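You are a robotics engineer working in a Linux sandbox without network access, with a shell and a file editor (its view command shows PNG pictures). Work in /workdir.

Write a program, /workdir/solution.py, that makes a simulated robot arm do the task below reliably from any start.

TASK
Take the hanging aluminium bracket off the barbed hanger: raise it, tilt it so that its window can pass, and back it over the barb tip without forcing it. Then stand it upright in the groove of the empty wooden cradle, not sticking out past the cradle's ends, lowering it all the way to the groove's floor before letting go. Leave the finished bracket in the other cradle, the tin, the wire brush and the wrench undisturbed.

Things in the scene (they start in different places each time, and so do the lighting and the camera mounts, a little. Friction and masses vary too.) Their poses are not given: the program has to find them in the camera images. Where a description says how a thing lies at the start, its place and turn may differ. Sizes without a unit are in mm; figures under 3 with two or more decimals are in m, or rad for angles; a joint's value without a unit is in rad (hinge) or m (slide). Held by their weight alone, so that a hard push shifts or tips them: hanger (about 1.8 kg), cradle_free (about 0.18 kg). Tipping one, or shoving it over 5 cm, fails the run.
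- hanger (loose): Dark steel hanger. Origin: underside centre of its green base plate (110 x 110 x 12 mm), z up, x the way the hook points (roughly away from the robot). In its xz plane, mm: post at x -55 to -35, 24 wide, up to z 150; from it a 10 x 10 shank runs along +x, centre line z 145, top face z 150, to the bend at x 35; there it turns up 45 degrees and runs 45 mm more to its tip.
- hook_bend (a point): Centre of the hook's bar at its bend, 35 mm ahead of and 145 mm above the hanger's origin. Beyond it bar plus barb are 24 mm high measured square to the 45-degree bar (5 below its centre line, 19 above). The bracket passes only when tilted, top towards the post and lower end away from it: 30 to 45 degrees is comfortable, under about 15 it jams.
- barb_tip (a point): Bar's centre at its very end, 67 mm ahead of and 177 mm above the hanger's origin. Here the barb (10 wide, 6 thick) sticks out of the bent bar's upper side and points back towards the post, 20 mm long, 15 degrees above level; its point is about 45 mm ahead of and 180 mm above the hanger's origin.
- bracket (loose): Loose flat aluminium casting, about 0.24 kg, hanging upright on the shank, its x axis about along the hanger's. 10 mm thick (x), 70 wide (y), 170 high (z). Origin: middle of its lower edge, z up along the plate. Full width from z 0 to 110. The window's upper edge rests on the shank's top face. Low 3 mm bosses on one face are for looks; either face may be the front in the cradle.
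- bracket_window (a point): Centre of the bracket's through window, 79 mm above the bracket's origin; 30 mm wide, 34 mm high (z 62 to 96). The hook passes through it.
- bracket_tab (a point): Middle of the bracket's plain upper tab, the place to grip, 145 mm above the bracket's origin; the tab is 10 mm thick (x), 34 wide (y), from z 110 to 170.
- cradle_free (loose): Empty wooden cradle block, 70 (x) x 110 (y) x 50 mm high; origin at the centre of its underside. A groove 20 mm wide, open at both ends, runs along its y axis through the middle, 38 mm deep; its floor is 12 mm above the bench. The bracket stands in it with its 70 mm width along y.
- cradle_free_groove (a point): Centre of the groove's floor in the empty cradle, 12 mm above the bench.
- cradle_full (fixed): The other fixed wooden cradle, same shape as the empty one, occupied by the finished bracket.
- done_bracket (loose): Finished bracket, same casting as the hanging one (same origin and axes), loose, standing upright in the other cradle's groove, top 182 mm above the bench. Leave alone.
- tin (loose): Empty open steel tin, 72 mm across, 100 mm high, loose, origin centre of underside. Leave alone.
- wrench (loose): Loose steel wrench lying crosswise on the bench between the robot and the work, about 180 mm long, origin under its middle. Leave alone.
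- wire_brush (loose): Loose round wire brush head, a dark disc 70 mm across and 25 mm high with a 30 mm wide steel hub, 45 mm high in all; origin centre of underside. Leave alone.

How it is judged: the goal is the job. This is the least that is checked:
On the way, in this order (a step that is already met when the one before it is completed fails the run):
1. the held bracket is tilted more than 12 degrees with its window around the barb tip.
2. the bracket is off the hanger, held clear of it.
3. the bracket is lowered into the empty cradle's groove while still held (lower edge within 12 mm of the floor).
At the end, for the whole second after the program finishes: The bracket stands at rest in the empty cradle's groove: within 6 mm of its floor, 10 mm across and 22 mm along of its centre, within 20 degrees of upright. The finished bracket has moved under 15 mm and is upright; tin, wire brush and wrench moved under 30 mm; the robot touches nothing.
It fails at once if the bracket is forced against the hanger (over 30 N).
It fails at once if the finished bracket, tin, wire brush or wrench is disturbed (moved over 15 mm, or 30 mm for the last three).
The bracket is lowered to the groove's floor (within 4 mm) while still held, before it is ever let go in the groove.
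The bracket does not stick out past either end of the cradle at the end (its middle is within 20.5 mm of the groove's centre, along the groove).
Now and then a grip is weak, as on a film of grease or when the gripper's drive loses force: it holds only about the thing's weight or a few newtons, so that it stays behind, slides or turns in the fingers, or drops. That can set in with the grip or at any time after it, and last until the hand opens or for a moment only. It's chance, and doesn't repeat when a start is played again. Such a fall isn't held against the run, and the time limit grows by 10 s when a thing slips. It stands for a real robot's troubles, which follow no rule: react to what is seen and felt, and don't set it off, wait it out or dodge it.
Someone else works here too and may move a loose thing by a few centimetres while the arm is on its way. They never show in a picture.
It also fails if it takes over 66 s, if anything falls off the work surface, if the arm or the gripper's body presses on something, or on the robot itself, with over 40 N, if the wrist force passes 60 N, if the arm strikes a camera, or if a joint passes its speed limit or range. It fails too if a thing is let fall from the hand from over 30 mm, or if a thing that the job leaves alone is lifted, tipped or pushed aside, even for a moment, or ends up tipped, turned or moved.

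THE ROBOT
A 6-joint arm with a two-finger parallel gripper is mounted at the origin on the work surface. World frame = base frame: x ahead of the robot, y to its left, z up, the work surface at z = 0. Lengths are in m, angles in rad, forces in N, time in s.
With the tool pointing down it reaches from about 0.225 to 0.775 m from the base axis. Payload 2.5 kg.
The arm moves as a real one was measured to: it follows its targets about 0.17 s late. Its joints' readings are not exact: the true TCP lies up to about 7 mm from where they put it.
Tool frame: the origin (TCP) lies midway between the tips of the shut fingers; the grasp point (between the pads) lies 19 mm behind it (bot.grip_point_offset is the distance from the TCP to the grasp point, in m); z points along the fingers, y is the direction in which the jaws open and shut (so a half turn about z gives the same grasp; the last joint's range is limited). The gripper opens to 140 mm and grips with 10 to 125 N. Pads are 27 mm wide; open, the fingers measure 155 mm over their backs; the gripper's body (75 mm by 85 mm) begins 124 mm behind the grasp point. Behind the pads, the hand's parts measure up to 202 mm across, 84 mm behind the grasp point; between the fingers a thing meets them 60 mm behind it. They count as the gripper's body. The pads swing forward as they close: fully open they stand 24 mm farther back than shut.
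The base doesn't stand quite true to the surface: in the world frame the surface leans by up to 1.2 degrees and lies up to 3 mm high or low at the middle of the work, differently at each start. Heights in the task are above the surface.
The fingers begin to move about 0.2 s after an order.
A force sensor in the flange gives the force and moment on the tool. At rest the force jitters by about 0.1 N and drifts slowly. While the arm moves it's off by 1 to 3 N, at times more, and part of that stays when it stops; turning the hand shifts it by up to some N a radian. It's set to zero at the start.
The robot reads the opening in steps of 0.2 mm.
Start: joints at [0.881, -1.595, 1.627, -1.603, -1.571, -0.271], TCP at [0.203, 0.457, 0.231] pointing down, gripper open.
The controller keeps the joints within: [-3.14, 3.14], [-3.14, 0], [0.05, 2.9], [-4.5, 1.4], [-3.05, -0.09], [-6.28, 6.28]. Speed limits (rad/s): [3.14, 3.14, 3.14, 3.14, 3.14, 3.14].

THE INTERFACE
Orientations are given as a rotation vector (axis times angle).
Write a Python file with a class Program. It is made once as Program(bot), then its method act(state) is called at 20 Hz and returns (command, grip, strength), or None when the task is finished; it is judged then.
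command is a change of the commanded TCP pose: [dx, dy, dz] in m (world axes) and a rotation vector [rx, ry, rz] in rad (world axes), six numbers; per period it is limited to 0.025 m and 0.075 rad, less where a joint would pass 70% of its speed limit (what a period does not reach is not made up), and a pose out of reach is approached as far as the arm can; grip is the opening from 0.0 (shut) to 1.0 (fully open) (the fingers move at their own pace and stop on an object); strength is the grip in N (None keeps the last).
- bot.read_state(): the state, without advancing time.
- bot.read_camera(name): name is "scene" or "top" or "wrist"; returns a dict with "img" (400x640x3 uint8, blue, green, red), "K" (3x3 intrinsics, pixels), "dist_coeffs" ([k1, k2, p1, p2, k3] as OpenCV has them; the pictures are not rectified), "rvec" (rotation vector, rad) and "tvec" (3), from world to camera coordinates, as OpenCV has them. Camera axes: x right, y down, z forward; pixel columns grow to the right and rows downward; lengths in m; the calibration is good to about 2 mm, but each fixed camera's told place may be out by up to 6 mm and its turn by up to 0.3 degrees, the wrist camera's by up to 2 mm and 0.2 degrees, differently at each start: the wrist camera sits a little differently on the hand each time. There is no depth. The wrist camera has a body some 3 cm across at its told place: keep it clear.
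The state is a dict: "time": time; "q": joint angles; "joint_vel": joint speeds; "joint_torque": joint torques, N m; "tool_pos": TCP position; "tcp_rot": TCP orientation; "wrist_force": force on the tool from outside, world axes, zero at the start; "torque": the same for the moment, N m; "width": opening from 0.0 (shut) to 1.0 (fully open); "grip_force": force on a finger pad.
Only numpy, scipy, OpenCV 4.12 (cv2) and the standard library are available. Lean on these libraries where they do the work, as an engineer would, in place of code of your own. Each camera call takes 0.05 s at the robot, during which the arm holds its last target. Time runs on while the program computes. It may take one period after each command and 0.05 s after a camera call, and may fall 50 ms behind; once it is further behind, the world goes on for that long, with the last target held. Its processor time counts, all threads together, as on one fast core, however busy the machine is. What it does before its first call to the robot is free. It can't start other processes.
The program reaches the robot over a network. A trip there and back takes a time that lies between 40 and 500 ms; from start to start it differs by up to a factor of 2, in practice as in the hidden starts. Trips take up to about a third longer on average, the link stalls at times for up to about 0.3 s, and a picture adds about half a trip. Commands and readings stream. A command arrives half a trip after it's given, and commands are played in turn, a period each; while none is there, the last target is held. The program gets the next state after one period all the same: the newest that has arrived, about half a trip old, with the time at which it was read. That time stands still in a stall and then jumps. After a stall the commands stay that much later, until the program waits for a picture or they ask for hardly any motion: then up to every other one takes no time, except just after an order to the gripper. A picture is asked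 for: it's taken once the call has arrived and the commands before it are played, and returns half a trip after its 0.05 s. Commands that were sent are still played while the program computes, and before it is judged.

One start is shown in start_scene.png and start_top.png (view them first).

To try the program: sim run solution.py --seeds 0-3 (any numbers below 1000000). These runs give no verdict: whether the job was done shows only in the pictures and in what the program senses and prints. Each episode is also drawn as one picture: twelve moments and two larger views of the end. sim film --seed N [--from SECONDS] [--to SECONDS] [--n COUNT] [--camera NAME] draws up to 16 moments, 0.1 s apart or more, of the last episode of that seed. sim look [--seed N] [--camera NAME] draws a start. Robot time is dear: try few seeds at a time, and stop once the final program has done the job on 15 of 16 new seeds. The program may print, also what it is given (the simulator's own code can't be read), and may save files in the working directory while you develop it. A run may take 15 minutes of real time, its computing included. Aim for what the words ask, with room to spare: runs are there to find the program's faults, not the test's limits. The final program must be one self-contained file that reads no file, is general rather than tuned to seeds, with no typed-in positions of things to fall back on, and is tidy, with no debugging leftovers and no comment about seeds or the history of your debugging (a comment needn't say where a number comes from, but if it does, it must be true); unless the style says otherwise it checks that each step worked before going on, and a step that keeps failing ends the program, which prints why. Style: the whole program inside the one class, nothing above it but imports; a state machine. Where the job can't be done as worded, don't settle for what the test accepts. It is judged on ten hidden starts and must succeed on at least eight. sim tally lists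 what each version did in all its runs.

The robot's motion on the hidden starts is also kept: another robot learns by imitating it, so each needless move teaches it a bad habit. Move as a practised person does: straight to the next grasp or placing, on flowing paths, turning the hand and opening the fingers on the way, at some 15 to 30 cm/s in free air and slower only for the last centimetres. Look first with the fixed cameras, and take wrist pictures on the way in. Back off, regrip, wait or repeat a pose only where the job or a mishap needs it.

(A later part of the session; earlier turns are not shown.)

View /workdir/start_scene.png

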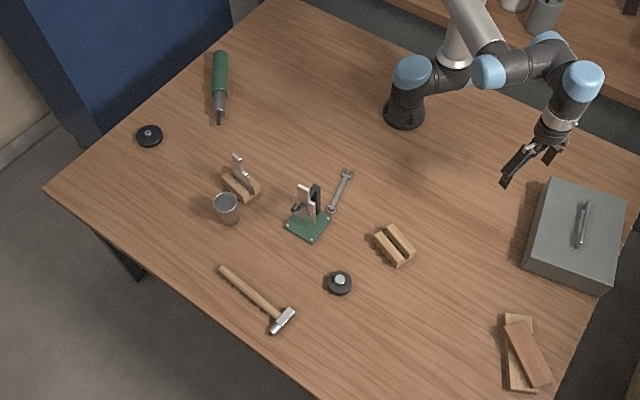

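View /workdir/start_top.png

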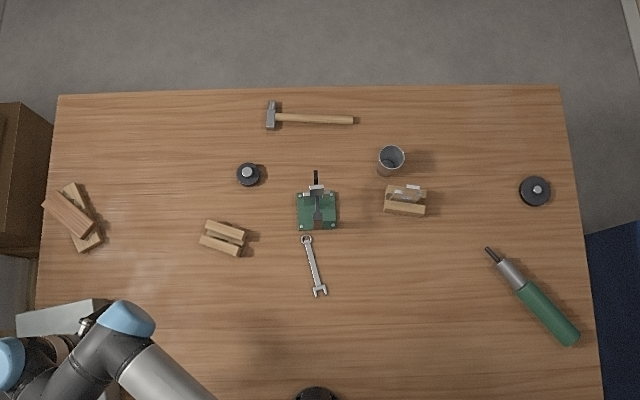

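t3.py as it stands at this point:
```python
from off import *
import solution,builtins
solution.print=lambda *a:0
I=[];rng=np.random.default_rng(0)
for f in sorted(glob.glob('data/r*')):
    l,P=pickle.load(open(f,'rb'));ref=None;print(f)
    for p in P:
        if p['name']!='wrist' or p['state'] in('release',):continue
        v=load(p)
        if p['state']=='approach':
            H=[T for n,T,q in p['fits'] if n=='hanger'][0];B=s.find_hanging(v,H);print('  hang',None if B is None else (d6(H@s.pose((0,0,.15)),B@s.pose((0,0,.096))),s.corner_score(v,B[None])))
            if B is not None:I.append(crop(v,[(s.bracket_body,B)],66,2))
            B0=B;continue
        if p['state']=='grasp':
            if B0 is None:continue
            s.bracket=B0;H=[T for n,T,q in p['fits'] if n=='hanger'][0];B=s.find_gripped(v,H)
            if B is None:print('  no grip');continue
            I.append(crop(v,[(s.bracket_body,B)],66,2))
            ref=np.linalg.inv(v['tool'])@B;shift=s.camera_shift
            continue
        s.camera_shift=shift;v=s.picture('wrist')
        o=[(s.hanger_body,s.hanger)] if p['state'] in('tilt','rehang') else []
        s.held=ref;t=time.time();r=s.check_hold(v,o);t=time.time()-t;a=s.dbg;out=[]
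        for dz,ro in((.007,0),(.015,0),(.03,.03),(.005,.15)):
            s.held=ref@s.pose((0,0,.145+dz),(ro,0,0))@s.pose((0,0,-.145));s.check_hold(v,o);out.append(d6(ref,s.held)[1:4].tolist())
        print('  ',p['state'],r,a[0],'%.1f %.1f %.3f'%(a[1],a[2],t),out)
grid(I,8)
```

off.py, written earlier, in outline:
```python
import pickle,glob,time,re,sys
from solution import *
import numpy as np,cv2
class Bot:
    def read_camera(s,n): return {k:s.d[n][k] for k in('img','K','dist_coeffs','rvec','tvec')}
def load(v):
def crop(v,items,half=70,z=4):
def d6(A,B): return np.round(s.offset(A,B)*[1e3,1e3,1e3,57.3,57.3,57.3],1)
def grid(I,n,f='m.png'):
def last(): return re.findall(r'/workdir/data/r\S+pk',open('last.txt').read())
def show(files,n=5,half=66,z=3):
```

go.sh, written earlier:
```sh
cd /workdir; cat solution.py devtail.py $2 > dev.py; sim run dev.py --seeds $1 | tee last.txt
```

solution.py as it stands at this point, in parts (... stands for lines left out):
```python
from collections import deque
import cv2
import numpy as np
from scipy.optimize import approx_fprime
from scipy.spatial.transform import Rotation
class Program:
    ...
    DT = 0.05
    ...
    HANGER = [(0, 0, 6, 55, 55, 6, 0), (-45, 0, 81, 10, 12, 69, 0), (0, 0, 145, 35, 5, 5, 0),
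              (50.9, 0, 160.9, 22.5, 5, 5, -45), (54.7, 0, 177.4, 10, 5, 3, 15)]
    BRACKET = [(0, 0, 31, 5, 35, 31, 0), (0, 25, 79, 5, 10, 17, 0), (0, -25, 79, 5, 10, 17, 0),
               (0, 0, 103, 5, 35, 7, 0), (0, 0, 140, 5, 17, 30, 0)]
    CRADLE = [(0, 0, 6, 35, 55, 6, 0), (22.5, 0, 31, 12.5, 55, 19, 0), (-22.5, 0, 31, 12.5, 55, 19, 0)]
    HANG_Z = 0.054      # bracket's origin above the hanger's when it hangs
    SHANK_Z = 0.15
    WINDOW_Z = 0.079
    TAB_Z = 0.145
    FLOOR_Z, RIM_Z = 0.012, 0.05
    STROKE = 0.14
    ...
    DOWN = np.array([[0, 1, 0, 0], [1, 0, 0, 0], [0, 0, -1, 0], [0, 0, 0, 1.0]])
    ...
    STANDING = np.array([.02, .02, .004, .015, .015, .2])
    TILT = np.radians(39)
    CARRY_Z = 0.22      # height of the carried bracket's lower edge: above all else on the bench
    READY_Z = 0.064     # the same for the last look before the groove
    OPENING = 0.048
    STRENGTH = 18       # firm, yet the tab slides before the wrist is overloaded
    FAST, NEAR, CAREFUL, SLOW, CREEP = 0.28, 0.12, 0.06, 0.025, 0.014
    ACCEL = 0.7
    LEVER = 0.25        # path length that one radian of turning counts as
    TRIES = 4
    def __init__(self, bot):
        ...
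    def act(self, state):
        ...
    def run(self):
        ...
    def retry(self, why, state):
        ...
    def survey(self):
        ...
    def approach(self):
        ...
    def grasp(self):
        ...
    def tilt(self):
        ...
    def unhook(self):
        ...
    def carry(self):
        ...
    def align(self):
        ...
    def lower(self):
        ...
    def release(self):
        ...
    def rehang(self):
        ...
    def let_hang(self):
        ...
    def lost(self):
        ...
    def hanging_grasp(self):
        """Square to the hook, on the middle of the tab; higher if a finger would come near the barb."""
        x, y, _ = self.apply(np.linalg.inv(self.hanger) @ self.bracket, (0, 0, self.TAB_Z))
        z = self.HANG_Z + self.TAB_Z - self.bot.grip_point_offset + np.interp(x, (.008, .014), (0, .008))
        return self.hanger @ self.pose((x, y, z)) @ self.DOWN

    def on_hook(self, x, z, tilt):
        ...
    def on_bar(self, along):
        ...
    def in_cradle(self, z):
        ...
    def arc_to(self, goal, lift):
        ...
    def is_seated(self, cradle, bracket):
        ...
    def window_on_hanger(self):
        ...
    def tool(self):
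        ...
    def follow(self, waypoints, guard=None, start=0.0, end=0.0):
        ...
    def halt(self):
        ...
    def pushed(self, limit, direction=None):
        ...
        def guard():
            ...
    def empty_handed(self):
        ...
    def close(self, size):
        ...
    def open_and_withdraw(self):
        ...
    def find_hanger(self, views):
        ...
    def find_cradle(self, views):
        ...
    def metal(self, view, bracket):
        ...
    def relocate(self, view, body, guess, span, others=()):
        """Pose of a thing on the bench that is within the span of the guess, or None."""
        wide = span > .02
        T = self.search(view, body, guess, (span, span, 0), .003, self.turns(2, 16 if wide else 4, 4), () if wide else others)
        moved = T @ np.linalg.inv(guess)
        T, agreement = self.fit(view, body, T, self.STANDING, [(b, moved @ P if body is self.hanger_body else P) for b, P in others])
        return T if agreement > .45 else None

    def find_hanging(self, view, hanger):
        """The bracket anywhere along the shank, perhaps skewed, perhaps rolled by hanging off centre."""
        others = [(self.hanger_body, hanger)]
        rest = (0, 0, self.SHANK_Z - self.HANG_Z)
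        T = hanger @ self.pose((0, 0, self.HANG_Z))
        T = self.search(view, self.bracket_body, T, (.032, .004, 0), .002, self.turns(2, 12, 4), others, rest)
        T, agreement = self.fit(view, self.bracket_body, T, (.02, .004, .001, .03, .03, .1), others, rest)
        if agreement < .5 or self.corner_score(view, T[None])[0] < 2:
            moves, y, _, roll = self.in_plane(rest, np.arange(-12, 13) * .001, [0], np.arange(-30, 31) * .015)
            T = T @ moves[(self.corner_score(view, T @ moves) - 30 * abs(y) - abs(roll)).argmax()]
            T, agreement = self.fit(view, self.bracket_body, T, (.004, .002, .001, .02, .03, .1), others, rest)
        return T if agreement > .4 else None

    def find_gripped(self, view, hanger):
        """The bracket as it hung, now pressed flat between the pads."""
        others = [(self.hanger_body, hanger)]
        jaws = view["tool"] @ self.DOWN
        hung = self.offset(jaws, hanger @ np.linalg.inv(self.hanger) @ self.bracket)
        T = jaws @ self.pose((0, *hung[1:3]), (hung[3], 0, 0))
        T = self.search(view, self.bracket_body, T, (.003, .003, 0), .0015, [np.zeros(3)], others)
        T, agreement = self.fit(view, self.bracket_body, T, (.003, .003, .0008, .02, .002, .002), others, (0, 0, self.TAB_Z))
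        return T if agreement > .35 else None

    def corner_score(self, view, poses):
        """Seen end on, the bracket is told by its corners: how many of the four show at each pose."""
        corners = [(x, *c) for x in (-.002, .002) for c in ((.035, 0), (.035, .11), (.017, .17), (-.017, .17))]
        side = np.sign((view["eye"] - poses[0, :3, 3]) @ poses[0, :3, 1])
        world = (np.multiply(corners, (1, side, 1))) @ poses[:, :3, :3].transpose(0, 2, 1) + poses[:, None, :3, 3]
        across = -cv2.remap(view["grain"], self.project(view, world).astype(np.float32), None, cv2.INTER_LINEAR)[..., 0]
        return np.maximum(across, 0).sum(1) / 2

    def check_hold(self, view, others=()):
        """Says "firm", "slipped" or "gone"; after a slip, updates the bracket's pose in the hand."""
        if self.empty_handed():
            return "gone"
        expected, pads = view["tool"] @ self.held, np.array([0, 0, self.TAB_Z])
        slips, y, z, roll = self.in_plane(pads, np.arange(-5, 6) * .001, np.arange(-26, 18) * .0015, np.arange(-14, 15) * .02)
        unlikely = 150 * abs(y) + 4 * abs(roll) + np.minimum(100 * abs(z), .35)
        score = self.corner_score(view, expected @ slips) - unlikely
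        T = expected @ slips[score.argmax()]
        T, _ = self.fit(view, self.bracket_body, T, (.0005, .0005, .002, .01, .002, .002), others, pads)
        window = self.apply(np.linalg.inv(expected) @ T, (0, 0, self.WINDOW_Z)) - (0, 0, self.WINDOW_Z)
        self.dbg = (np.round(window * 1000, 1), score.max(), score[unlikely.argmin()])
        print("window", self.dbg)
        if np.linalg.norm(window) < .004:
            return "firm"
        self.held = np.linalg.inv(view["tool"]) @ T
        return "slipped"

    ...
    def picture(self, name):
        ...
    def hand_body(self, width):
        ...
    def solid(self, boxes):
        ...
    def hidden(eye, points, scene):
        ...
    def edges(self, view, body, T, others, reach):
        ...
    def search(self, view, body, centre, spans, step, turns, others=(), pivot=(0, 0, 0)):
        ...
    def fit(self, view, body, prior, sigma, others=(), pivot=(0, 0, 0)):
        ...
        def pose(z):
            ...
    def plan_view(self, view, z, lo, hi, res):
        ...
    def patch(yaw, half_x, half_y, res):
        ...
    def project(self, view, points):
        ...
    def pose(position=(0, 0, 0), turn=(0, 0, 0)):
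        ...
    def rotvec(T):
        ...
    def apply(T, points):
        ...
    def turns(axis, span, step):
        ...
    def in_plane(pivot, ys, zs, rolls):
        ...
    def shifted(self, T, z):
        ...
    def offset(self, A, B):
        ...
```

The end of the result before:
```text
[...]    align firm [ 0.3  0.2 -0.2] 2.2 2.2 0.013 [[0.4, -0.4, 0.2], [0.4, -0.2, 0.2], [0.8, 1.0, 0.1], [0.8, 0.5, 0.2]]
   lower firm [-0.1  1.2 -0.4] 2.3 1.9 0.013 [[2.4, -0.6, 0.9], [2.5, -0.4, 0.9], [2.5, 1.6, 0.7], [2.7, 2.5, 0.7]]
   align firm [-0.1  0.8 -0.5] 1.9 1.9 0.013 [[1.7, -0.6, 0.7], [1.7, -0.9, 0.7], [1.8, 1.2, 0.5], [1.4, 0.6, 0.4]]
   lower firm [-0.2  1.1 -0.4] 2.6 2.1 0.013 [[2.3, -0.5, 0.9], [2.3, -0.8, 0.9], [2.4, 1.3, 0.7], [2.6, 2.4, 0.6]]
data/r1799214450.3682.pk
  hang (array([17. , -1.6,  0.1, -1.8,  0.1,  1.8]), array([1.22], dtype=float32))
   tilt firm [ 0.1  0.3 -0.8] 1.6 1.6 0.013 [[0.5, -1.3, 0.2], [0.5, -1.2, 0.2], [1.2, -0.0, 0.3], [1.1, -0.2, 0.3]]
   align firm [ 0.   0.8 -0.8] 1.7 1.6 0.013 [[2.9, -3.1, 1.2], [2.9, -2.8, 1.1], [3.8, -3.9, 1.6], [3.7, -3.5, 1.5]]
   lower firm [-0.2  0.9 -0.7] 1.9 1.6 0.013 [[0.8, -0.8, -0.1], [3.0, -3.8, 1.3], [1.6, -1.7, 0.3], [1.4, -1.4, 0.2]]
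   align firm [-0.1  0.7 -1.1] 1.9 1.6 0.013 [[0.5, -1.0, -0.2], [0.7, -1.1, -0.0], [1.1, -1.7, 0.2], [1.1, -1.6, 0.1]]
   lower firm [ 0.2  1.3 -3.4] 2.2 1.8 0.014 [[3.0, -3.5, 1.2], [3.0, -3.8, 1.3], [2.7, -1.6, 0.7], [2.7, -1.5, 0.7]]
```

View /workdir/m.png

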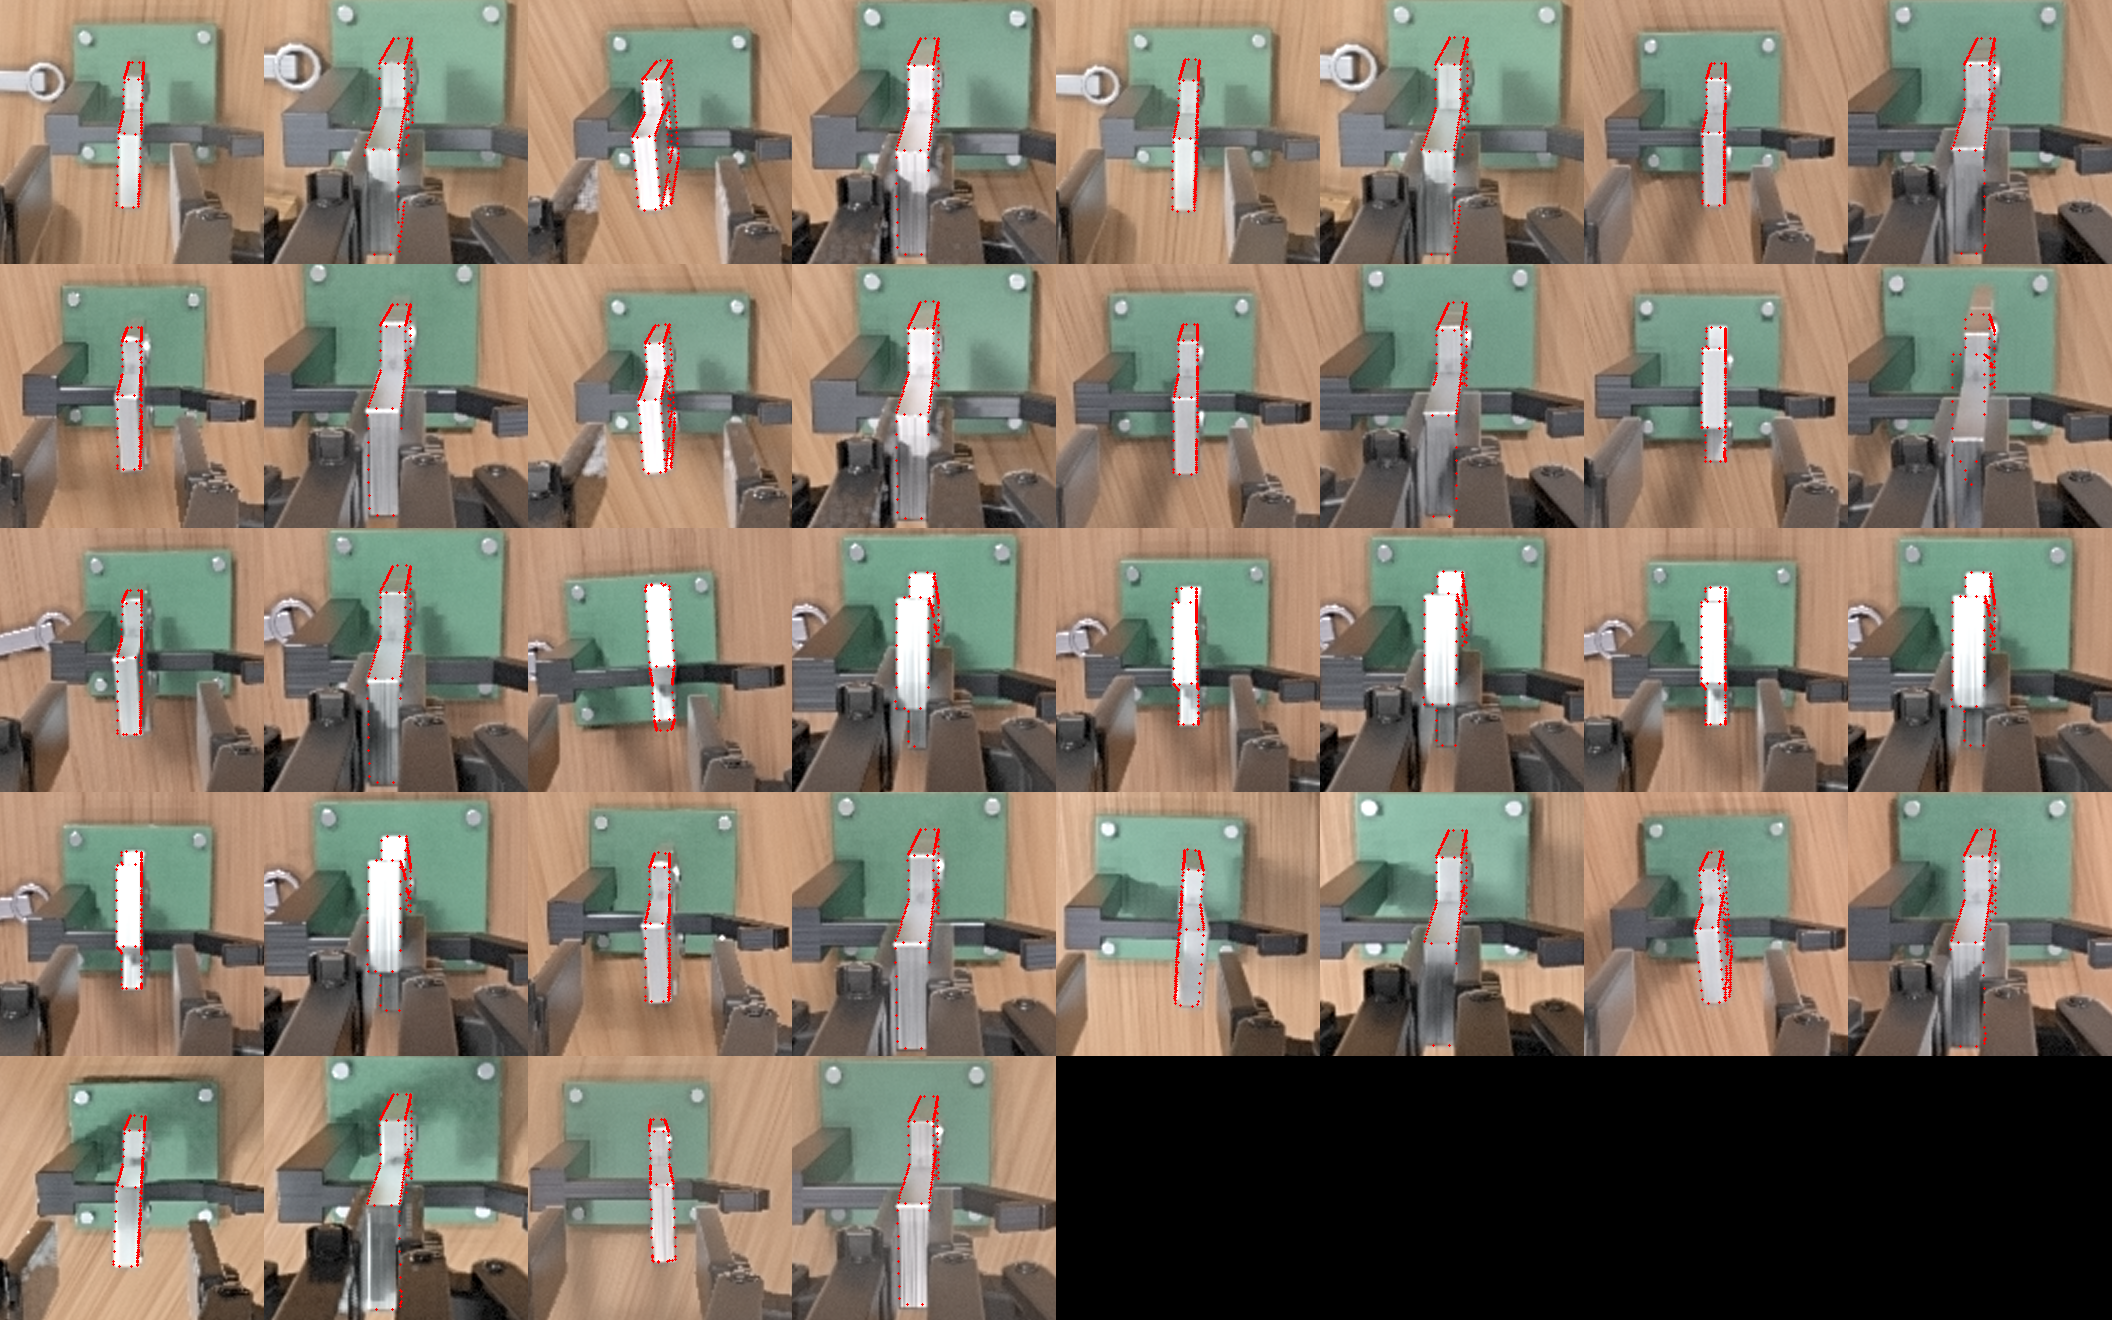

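```bash
cd /workdir; python3 - <<'E'
s=open('/workdir/solution.py').read()
def rep(a,b):
    global s
    assert s.count(a)==1,(a,s.count(a));s=s.replace(a,b)
a=s.index("    def find_hanging(");b=s.index("    def check_hold")
s=s[:a]+'''    def find_hanging(self, view, hanger):
        """The bracket anywhere along the shank, perhaps skewed, perhaps rolled by hanging off centre."""
        others = [(self.hanger_body, hanger)]
        rest = (0, 0, self.SHANK_Z - self.HANG_Z)
        T = hanger @ self.pose((0, 0, self.HANG_Z))
        T = self.search(view, self.bracket_body, T, (.032, .004, 0), .002, self.turns(2, 12, 4), others, rest)
        T, agreement = self.fit(view, self.bracket_body, self.best_roll(view, T), (.01, .002, .001, .02, .015, .1), others, rest)
        return T if agreement > .4 else None

    def find_gripped(self, view, hanger):
        """The bracket still resting on the shank, now pressed flat between the pads."""
        jaws = view["tool"] @ self.DOWN
        hung = self.offset(jaws, hanger @ self.pose((self.offset(hanger, jaws)[0], 0, self.HANG_Z)))
        T = self.best_roll(view, jaws @ self.pose((0, *hung[1:3]), (hung[3], 0, 0)))
        T, agreement = self.fit(view, self.bracket_body, T, (.003, .002, .0008, .02, .002, .002),
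                                [(self.hanger_body, hanger)], (0, 0, self.SHANK_Z - self.HANG_Z))
        return T if agreement > .35 else None

    def best_roll(self, view, plumb):
        """From the pose of a bracket hanging plumb, the sideways shift and roll on the shank that match best."""
        moves, y, _, roll = self.in_plane((0, 0, self.SHANK_Z - self.HANG_Z), np.arange(-12, 13) * .001, [0], np.arange(-30, 31) * .015)
        unlikely = np.minimum(100 * abs(y) + 6 * abs(roll), .6) + abs(roll)
        return plumb @ moves[(self.corner_score(view, plumb @ moves) - unlikely).argmax()]

    def corner_score(self, view, poses):
        """Seen end on, the bracket is told by its corners: how strongly four of them show at each pose."""
        corners = np.array([(x, *c) for x in (-.002, .002) for c in ((.035, 0), (.035, .11), (.017, .17), (-.017, .17))])
        corners[:, 1] *= np.sign(view["tool"][:3, 0] @ poses[0, :3, 1])
        world = corners @ poses[:, :3, :3].transpose(0, 2, 1) + poses[:, None, :3, 3]
        across = -cv2.remap(view["grain"], self.project(view, world).astype(np.float32), None, cv2.INTER_LINEAR)[..., 0]
        return np.maximum(across, 0).sum(1) / 2

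'''+s[b:]
rep('''        x, y, _ = self.apply(np.linalg.inv(self.hanger) @ self.bracket, (0, 0, self.TAB_Z))
        z = self.HANG_Z + self.TAB_Z - self.bot.grip_point_offset + np.interp(x, (.008, .014), (0, .008))
        return self.hanger @ self.pose((x, y, z)) @ self.DOWN
''','''        x, y, z = self.apply(np.linalg.inv(self.hanger) @ self.bracket, (0, 0, self.TAB_Z))
        roll = self.offset(self.hanger, self.bracket)[3]
        depth = self.bot.grip_point_offset - np.interp(x, (.006, .012), (0, .008))
        return self.hanger @ self.pose((x, y, z), (roll * (abs(roll) > .1), 0, 0)) @ self.DOWN @ self.pose((0, 0, depth))
''')
open('/workdir/solution.py','w').write(s)
E
OMP_NUM_THREADS=1 python3 t3.py | cut -c1-90 | grep -v " firm" && bash go.sh 10-12 drop.py | grep -v "^  *\(hanger\|bracket\|cradle\)"
```

View /workdir/m.png

```text
data/r1799214223.8287.pk
  hang (array([-6.5,  0.1, -0.2, -0. ,  0.2, -2.6]), array([1.98], dtype=float32))
data/r1799214223.8644.pk
  hang (array([-7.5,  0.9,  0. , -0. , -0.2,  2.8]), array([2.16], dtype=float32))
data/r1799214251.5915.pk
  hang (array([-6.3,  0. , -0.3,  0.1, -0. , -1.9]), array([2.02], dtype=float32))
data/r1799214251.7168.pk
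  hang (array([ 8.1,  0.7, -0. , -0.4,  0.6, -0.7]), array([2.1], dtype=float32))
data/r1799214251.7400.pk
  hang (array([ 6.8,  0.8,  0.1, -0.1,  1.4, -0.7]), array([1.54], dtype=float32))
data/r1799214251.8020.pk
  hang (array([-7.9,  0.6,  0. , -0.2,  0.3,  2.6]), array([2.12], dtype=float32))
data/r1799214430.8028.pk
  hang (array([ 7.4,  0.3, -0.1, -0.2,  0.4, -0.6]), array([2.17], dtype=float32))
  hang (array([ 11.3,   2.1,  -0.1, -11. ,   0.9,  -0.3]), array([1.79], dtype=float32))
data/r1799214430.8034.pk
  hang (array([-9. ,  1.4,  0.1,  0.2,  1.3, -0.3]), array([1.68], dtype=float32))
  hang (array([11.9, 13.8,  0.2,  3.8, -0.1,  1.1]), array([2.09], dtype=float32))
  hang (array([0.7, 1.2, 0.1, 2. , 1.6, 0.4]), array([1.49], dtype=float32))
  hang (array([ 1. , 10.6,  0. , -3. ,  1.2,  0. ]), array([1.49], dtype=float32))
  hang (array([1. , 1.2, 0.1, 2.6, 1.2, 0.8]), array([1.63], dtype=float32))
data/r1799214430.8038.pk
  hang (array([7.6, 0.4, 0. , 0. , 1. , 1.8]), array([1.82], dtype=float32))
data/r1799214443.3344.pk
  hang (array([12.4,  0.4,  0. ,  0.2, -1. , -2.8]), array([1.67], dtype=float32))
data/r1799214446.7260.pk
  hang (array([ 3. ,  0.2, -0.1, -0.1, -0.3,  4.2]), array([1.95], dtype=float32))
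data/r1799214447.7952.pk
  hang (array([-4.9, -0. ,  0.2, -0.5,  0.4, -4.2]), array([2.21], dtype=float32))
data/r1799214450.3682.pk
  hang (array([16.8,  0.9,  0. ,  0. ,  0.2,  1.6]), array([1.63], dtype=float32))
seed 10: ran (14.61 s, 0.23 s of it while the program computed)
  peaks (forces smoothed over 0.04 s; joint_speed as a share of its limit): {'wrist_N': 3.91, 'joint_speed': 0.48}
  printed:
    /workdir/data/r1799214680.6968_6896.pk
    [0.0] survey
    [0.0] approach
    [3.6] grasp
    [5.2] tilt
    window (array([ 0.2,  1.6, -0.8]), np.float64(1.9369997215270995), np.float64(1.8492549657821655))
    [6.8] unhook
    [8.0] carry
    drop at 10.117871319703507
    [10.4] align
    window (array([ -0.4,   0.9, -40.2]), np.float64(0.6664793491363525), np.float64(0.1456843912601471))
    [10.4] lower
    11.1 s: the bracket left the fingers
    [11.1] lost
    END failed
seed 11: ran (12.89 s, 0.28 s of it while the program computed)
  peaks (forces smoothed over 0.04 s; joint_speed as a share of its limit): {'wrist_N': 4.78, 'joint_speed': 0.45}
  printed:
    /workdir/data/r1799214680.6745_9288.pk
    [0.0] survey
    [0.0] approach
    [4.1] grasp
    [5.8] tilt
    window (array([-0.3,  0.1,  1. ]), np.float64(2.6036931037902833), np.float64(2.5224218368530273))
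    [7.3] unhook
    [8.4] carry
    drop at 8.710760179250725
    9.6 s: the carry was interrupted
    [9.6] lost
    END failed
seed 12: ran (12.23 s, 0.23 s of it while the program computed)
  peaks (forces smoothed over 0.04 s; joint_speed as a share of its limit): {'wrist_N': 4.52, 'joint_speed': 0.45}
  printed:
    /workdir/data/r1799214680.7525_7387.pk
    [0.0] survey
    [0.0] approach
    [3.7] grasp
    [5.2] tilt
    window (array([0.1, 0.2, 1.1]), np.float64(2.214979887008667), np.float64(2.214979887008667))
    [6.7] unhook
    [7.8] carry
    drop at 8.067429732420289
    9.0 s: the carry was interrupted
    [9.0] lost
    END failed
seed 10 drawn, picture: /workdir/pics/film_43_10.png
seed 11 drawn, picture: /workdir/pics/film_43_11.png
seed 12 drawn, picture: /workdir/pics/film_43_12.png
3 run
```

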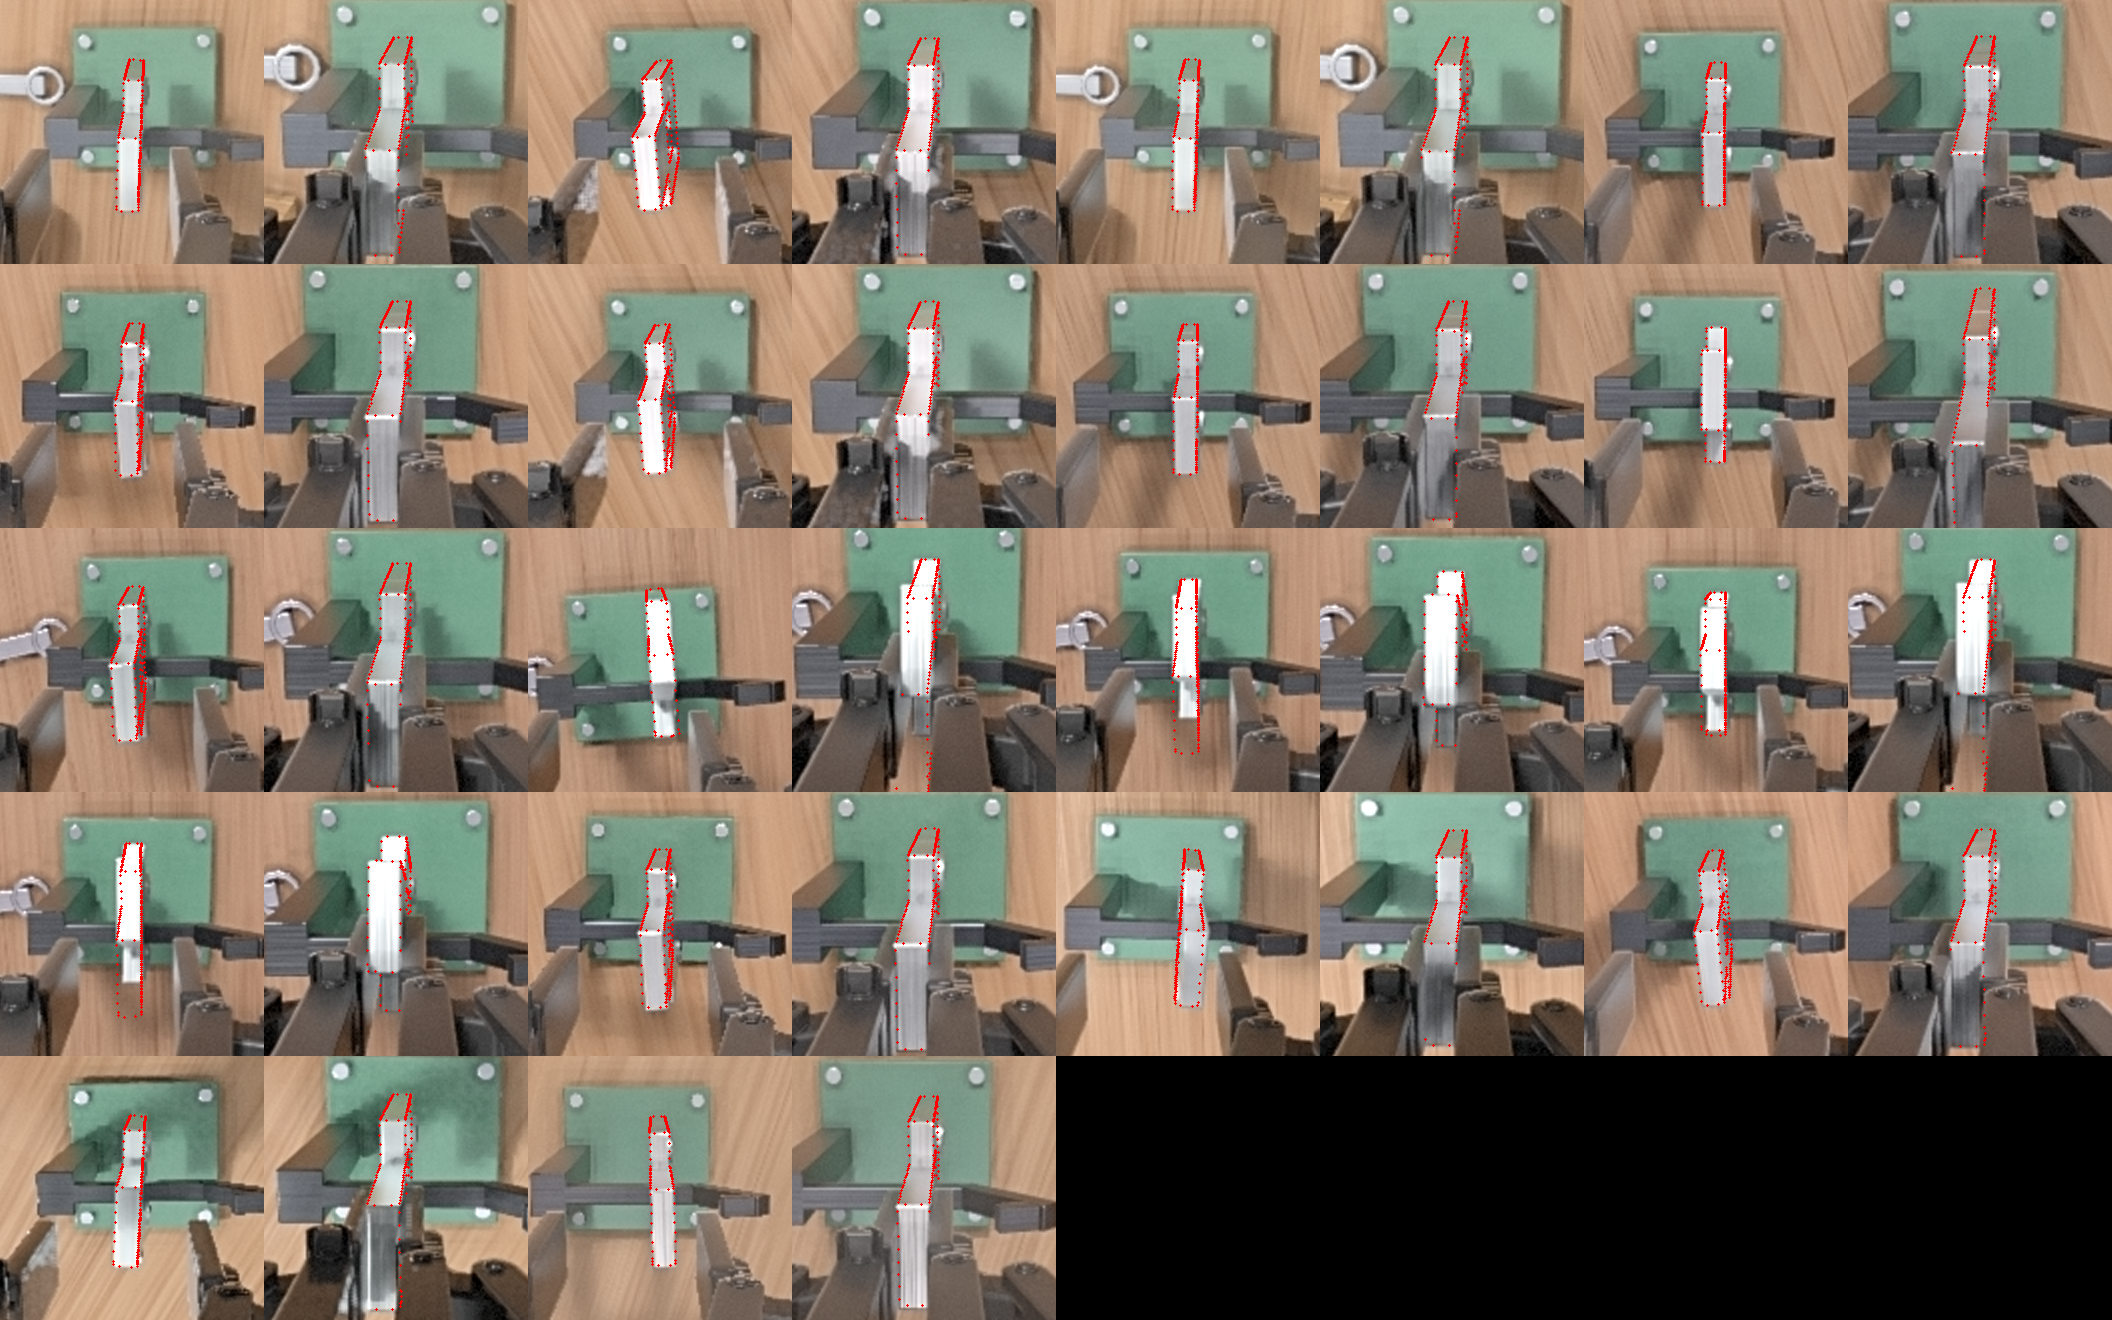

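```bash
cd /workdir; python3 - <<'E'
s=open('/workdir/solution.py').read()
a=s.index("        corners = np.array([(x, *c)");b=s.index("        across = -cv2")
s=s[:a]+'''        corners = np.array([(x, *c) for c in ((.035, 0), (-.035, .11), (.035, .11), (.017, .17), (-.017, .17))
                            for x in (-.002, .002)])
        side = np.sign(view["tool"][:3, 0] @ poses[0, :3, 1])
        world = corners * (1, side, 1) @ poses[:, :3, :3].transpose(0, 2, 1) + poses[:, None, :3, 3]
        # From beside the plate the near lower corner shows, from above it the far shoulder.
        beside = side * ((view["eye"] - poses[:, :3, 3]) * poses[:, :3, 1]).sum(1) > .035
        world = np.concatenate([np.where(beside[:, None, None], world[:, :2], world[:, 2:4]), world[:, 4:]], 1)
'''+s[b:]
open('/workdir/solution.py','w').write(s)
E
OMP_NUM_THREADS=1 python3 t3.py | cut -c1-90 | grep -v " firm" | grep -A7 8034; cp m.png m2.png; python3 -c "
from off import *
grid([p['img'] for f in last() for p in pickle.load(open(f,'rb'))[1][-3:]],3)"
```

View /workdir/m.png

```text
data/r1799214430.8034.pk
  hang (array([-9. ,  1.4,  0.1,  0.2,  1.3, -0.3]), array([1.68], dtype=float32))
  hang (array([ 11.7,  10.6,   0.4, -16.2,  -0.1,  -0.1]), array([3.03], dtype=float32))
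  hang (array([0.7, 1.2, 0.1, 2. , 1.6, 0.4]), array([1.49], dtype=float32))
  hang (array([ 1. , 10.6,  0. , -3. ,  1.2,  0. ]), array([1.49], dtype=float32))
  hang (array([1. , 1.2, 0.1, 2.6, 1.2, 0.8]), array([1.63], dtype=float32))
data/r1799214430.8038.pk
  hang (array([7.6, 0.4, 0. , 0. , 1. , 1.8]), array([1.82], dtype=float32))
```

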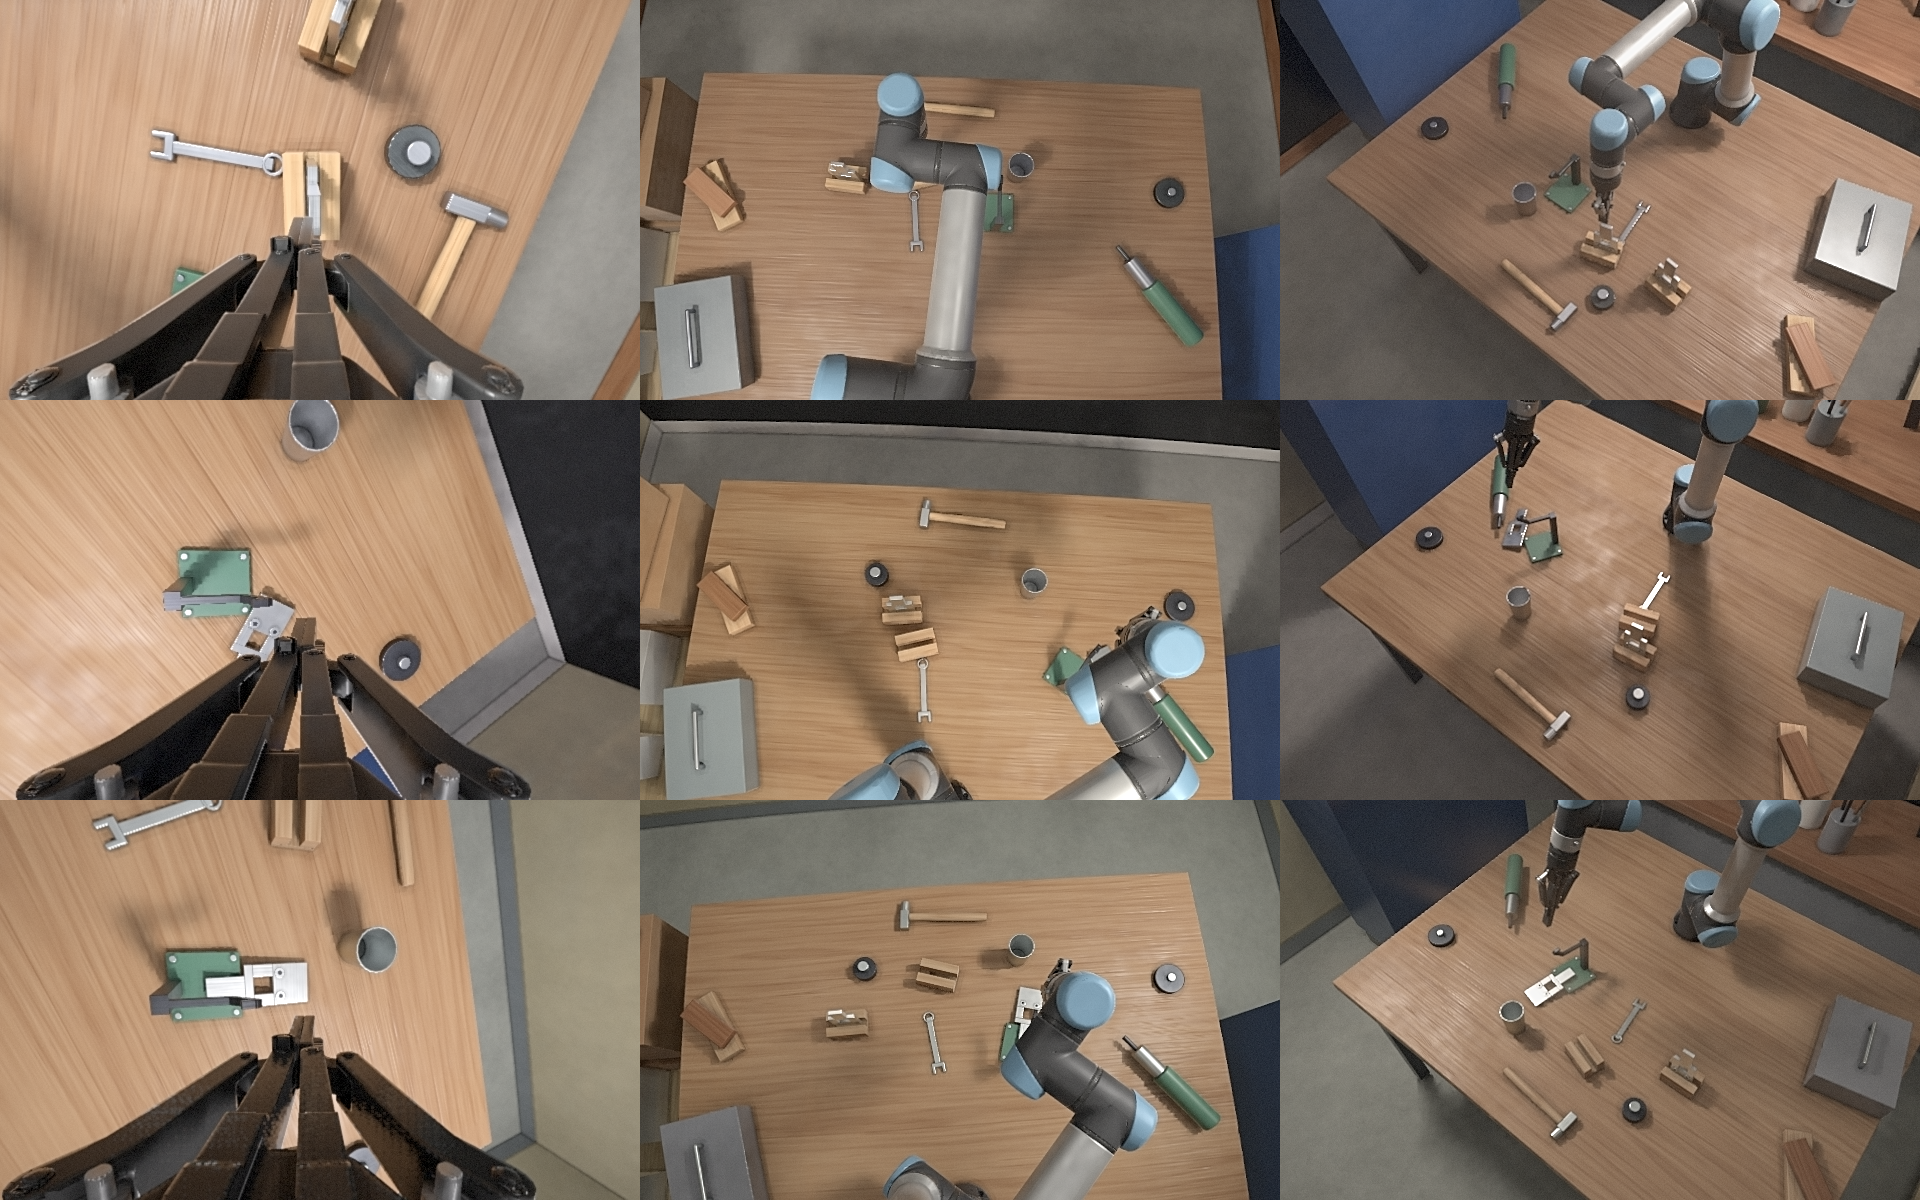

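```bash
cd /workdir; cat > t4.py <<'E'
from off import *
def fk(q):
    T=np.diag([-1.,-1,1,1]);O=[]
    for t,d,a,al in zip(q,(.1625,0,0,.1333,.0997,.0996),(0,-.425,-.3922,0,0,0),(np.pi/2,0,0,np.pi/2,-np.pi/2,0)):
        T=T@s.pose((0,0,d),(0,0,t))@s.pose((a,0,0),(al,0,0));O.append(T)
    return O
l,P=pickle.load(open(last()[0],'rb'))
for x in l[::40]:
    st=x[0];print(d6(fk(st['q'])[-1],s.pose(st['tool_pos'],st['tcp_rot'])),st['q'])
I=[]
for f in sorted(glob.glob('data/p*'))[:12]:
    bot.d=pickle.load(open(f,'rb'));V=[s.picture('top'),s.picture('scene')];M=[];t=time.time()
    for v in V:
        d=np.log(v['smooth'])-np.log(cv2.medianBlur(v['img'],61)+25.)
        m=(abs(d[...,0]-d[...,2])>.13)|(abs(d[...,1]-d[...,2])>.1)|(d.mean(-1)>.13)
        m=cv2.dilate(cv2.morphologyEx(m.astype('u1'),cv2.MORPH_OPEN,np.ones((2,2))),np.ones((3,3)));M.append(dict(v,img=m))
    h=0
    for z in np.arange(.01,.2,.01):
        a,b=[s.plan_view(m,z,(.2,-.6),(.85,.6),.005)>1.5 for m in M];h=np.maximum(h,(a&b)*z)
    I.append(cv2.resize(np.vstack([s.plan_view(V[0],0,(.2,-.6),(.85,.6),.005).clip(0,255).astype('u1'),cv2.applyColorMap((h*1275).astype('u1'),cv2.COLORMAP_JET)]),None,fx=2,fy=2))
print(time.time()-t)
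grid(I,4)
E
python3 t4.py
```

View /workdir/m.png

```text
[ -0.6  -0.3 243.8   0.    0.  -90. ] [ 0.88 -1.59  1.63 -1.6  -1.57 -0.27]
[  0.   -0.7 243.8   0.   -0.  -90. ] [-0.07 -1.8   1.72 -1.48 -1.57 -1.46]
[  0.4  -0.6 243.7  -0.   -0.  -90. ] [-0.49 -1.44  1.57 -1.69 -1.57 -2.07]
[  0.9  -0.4 244.1   0.   -0.  -90. ] [-0.8  -1.87  2.25 -2.45 -1.1  -2.26]
[  0.5  -0.6 243.8   0.    0.  -90. ] [-0.31 -1.37  1.11 -1.43 -1.52 -2.  ]
[  0.3  -0.6 243.8   0.   -0.  -90. ] [-0.08 -1.27  1.32 -1.63 -1.57 -1.93]
0.06226158142089844
```

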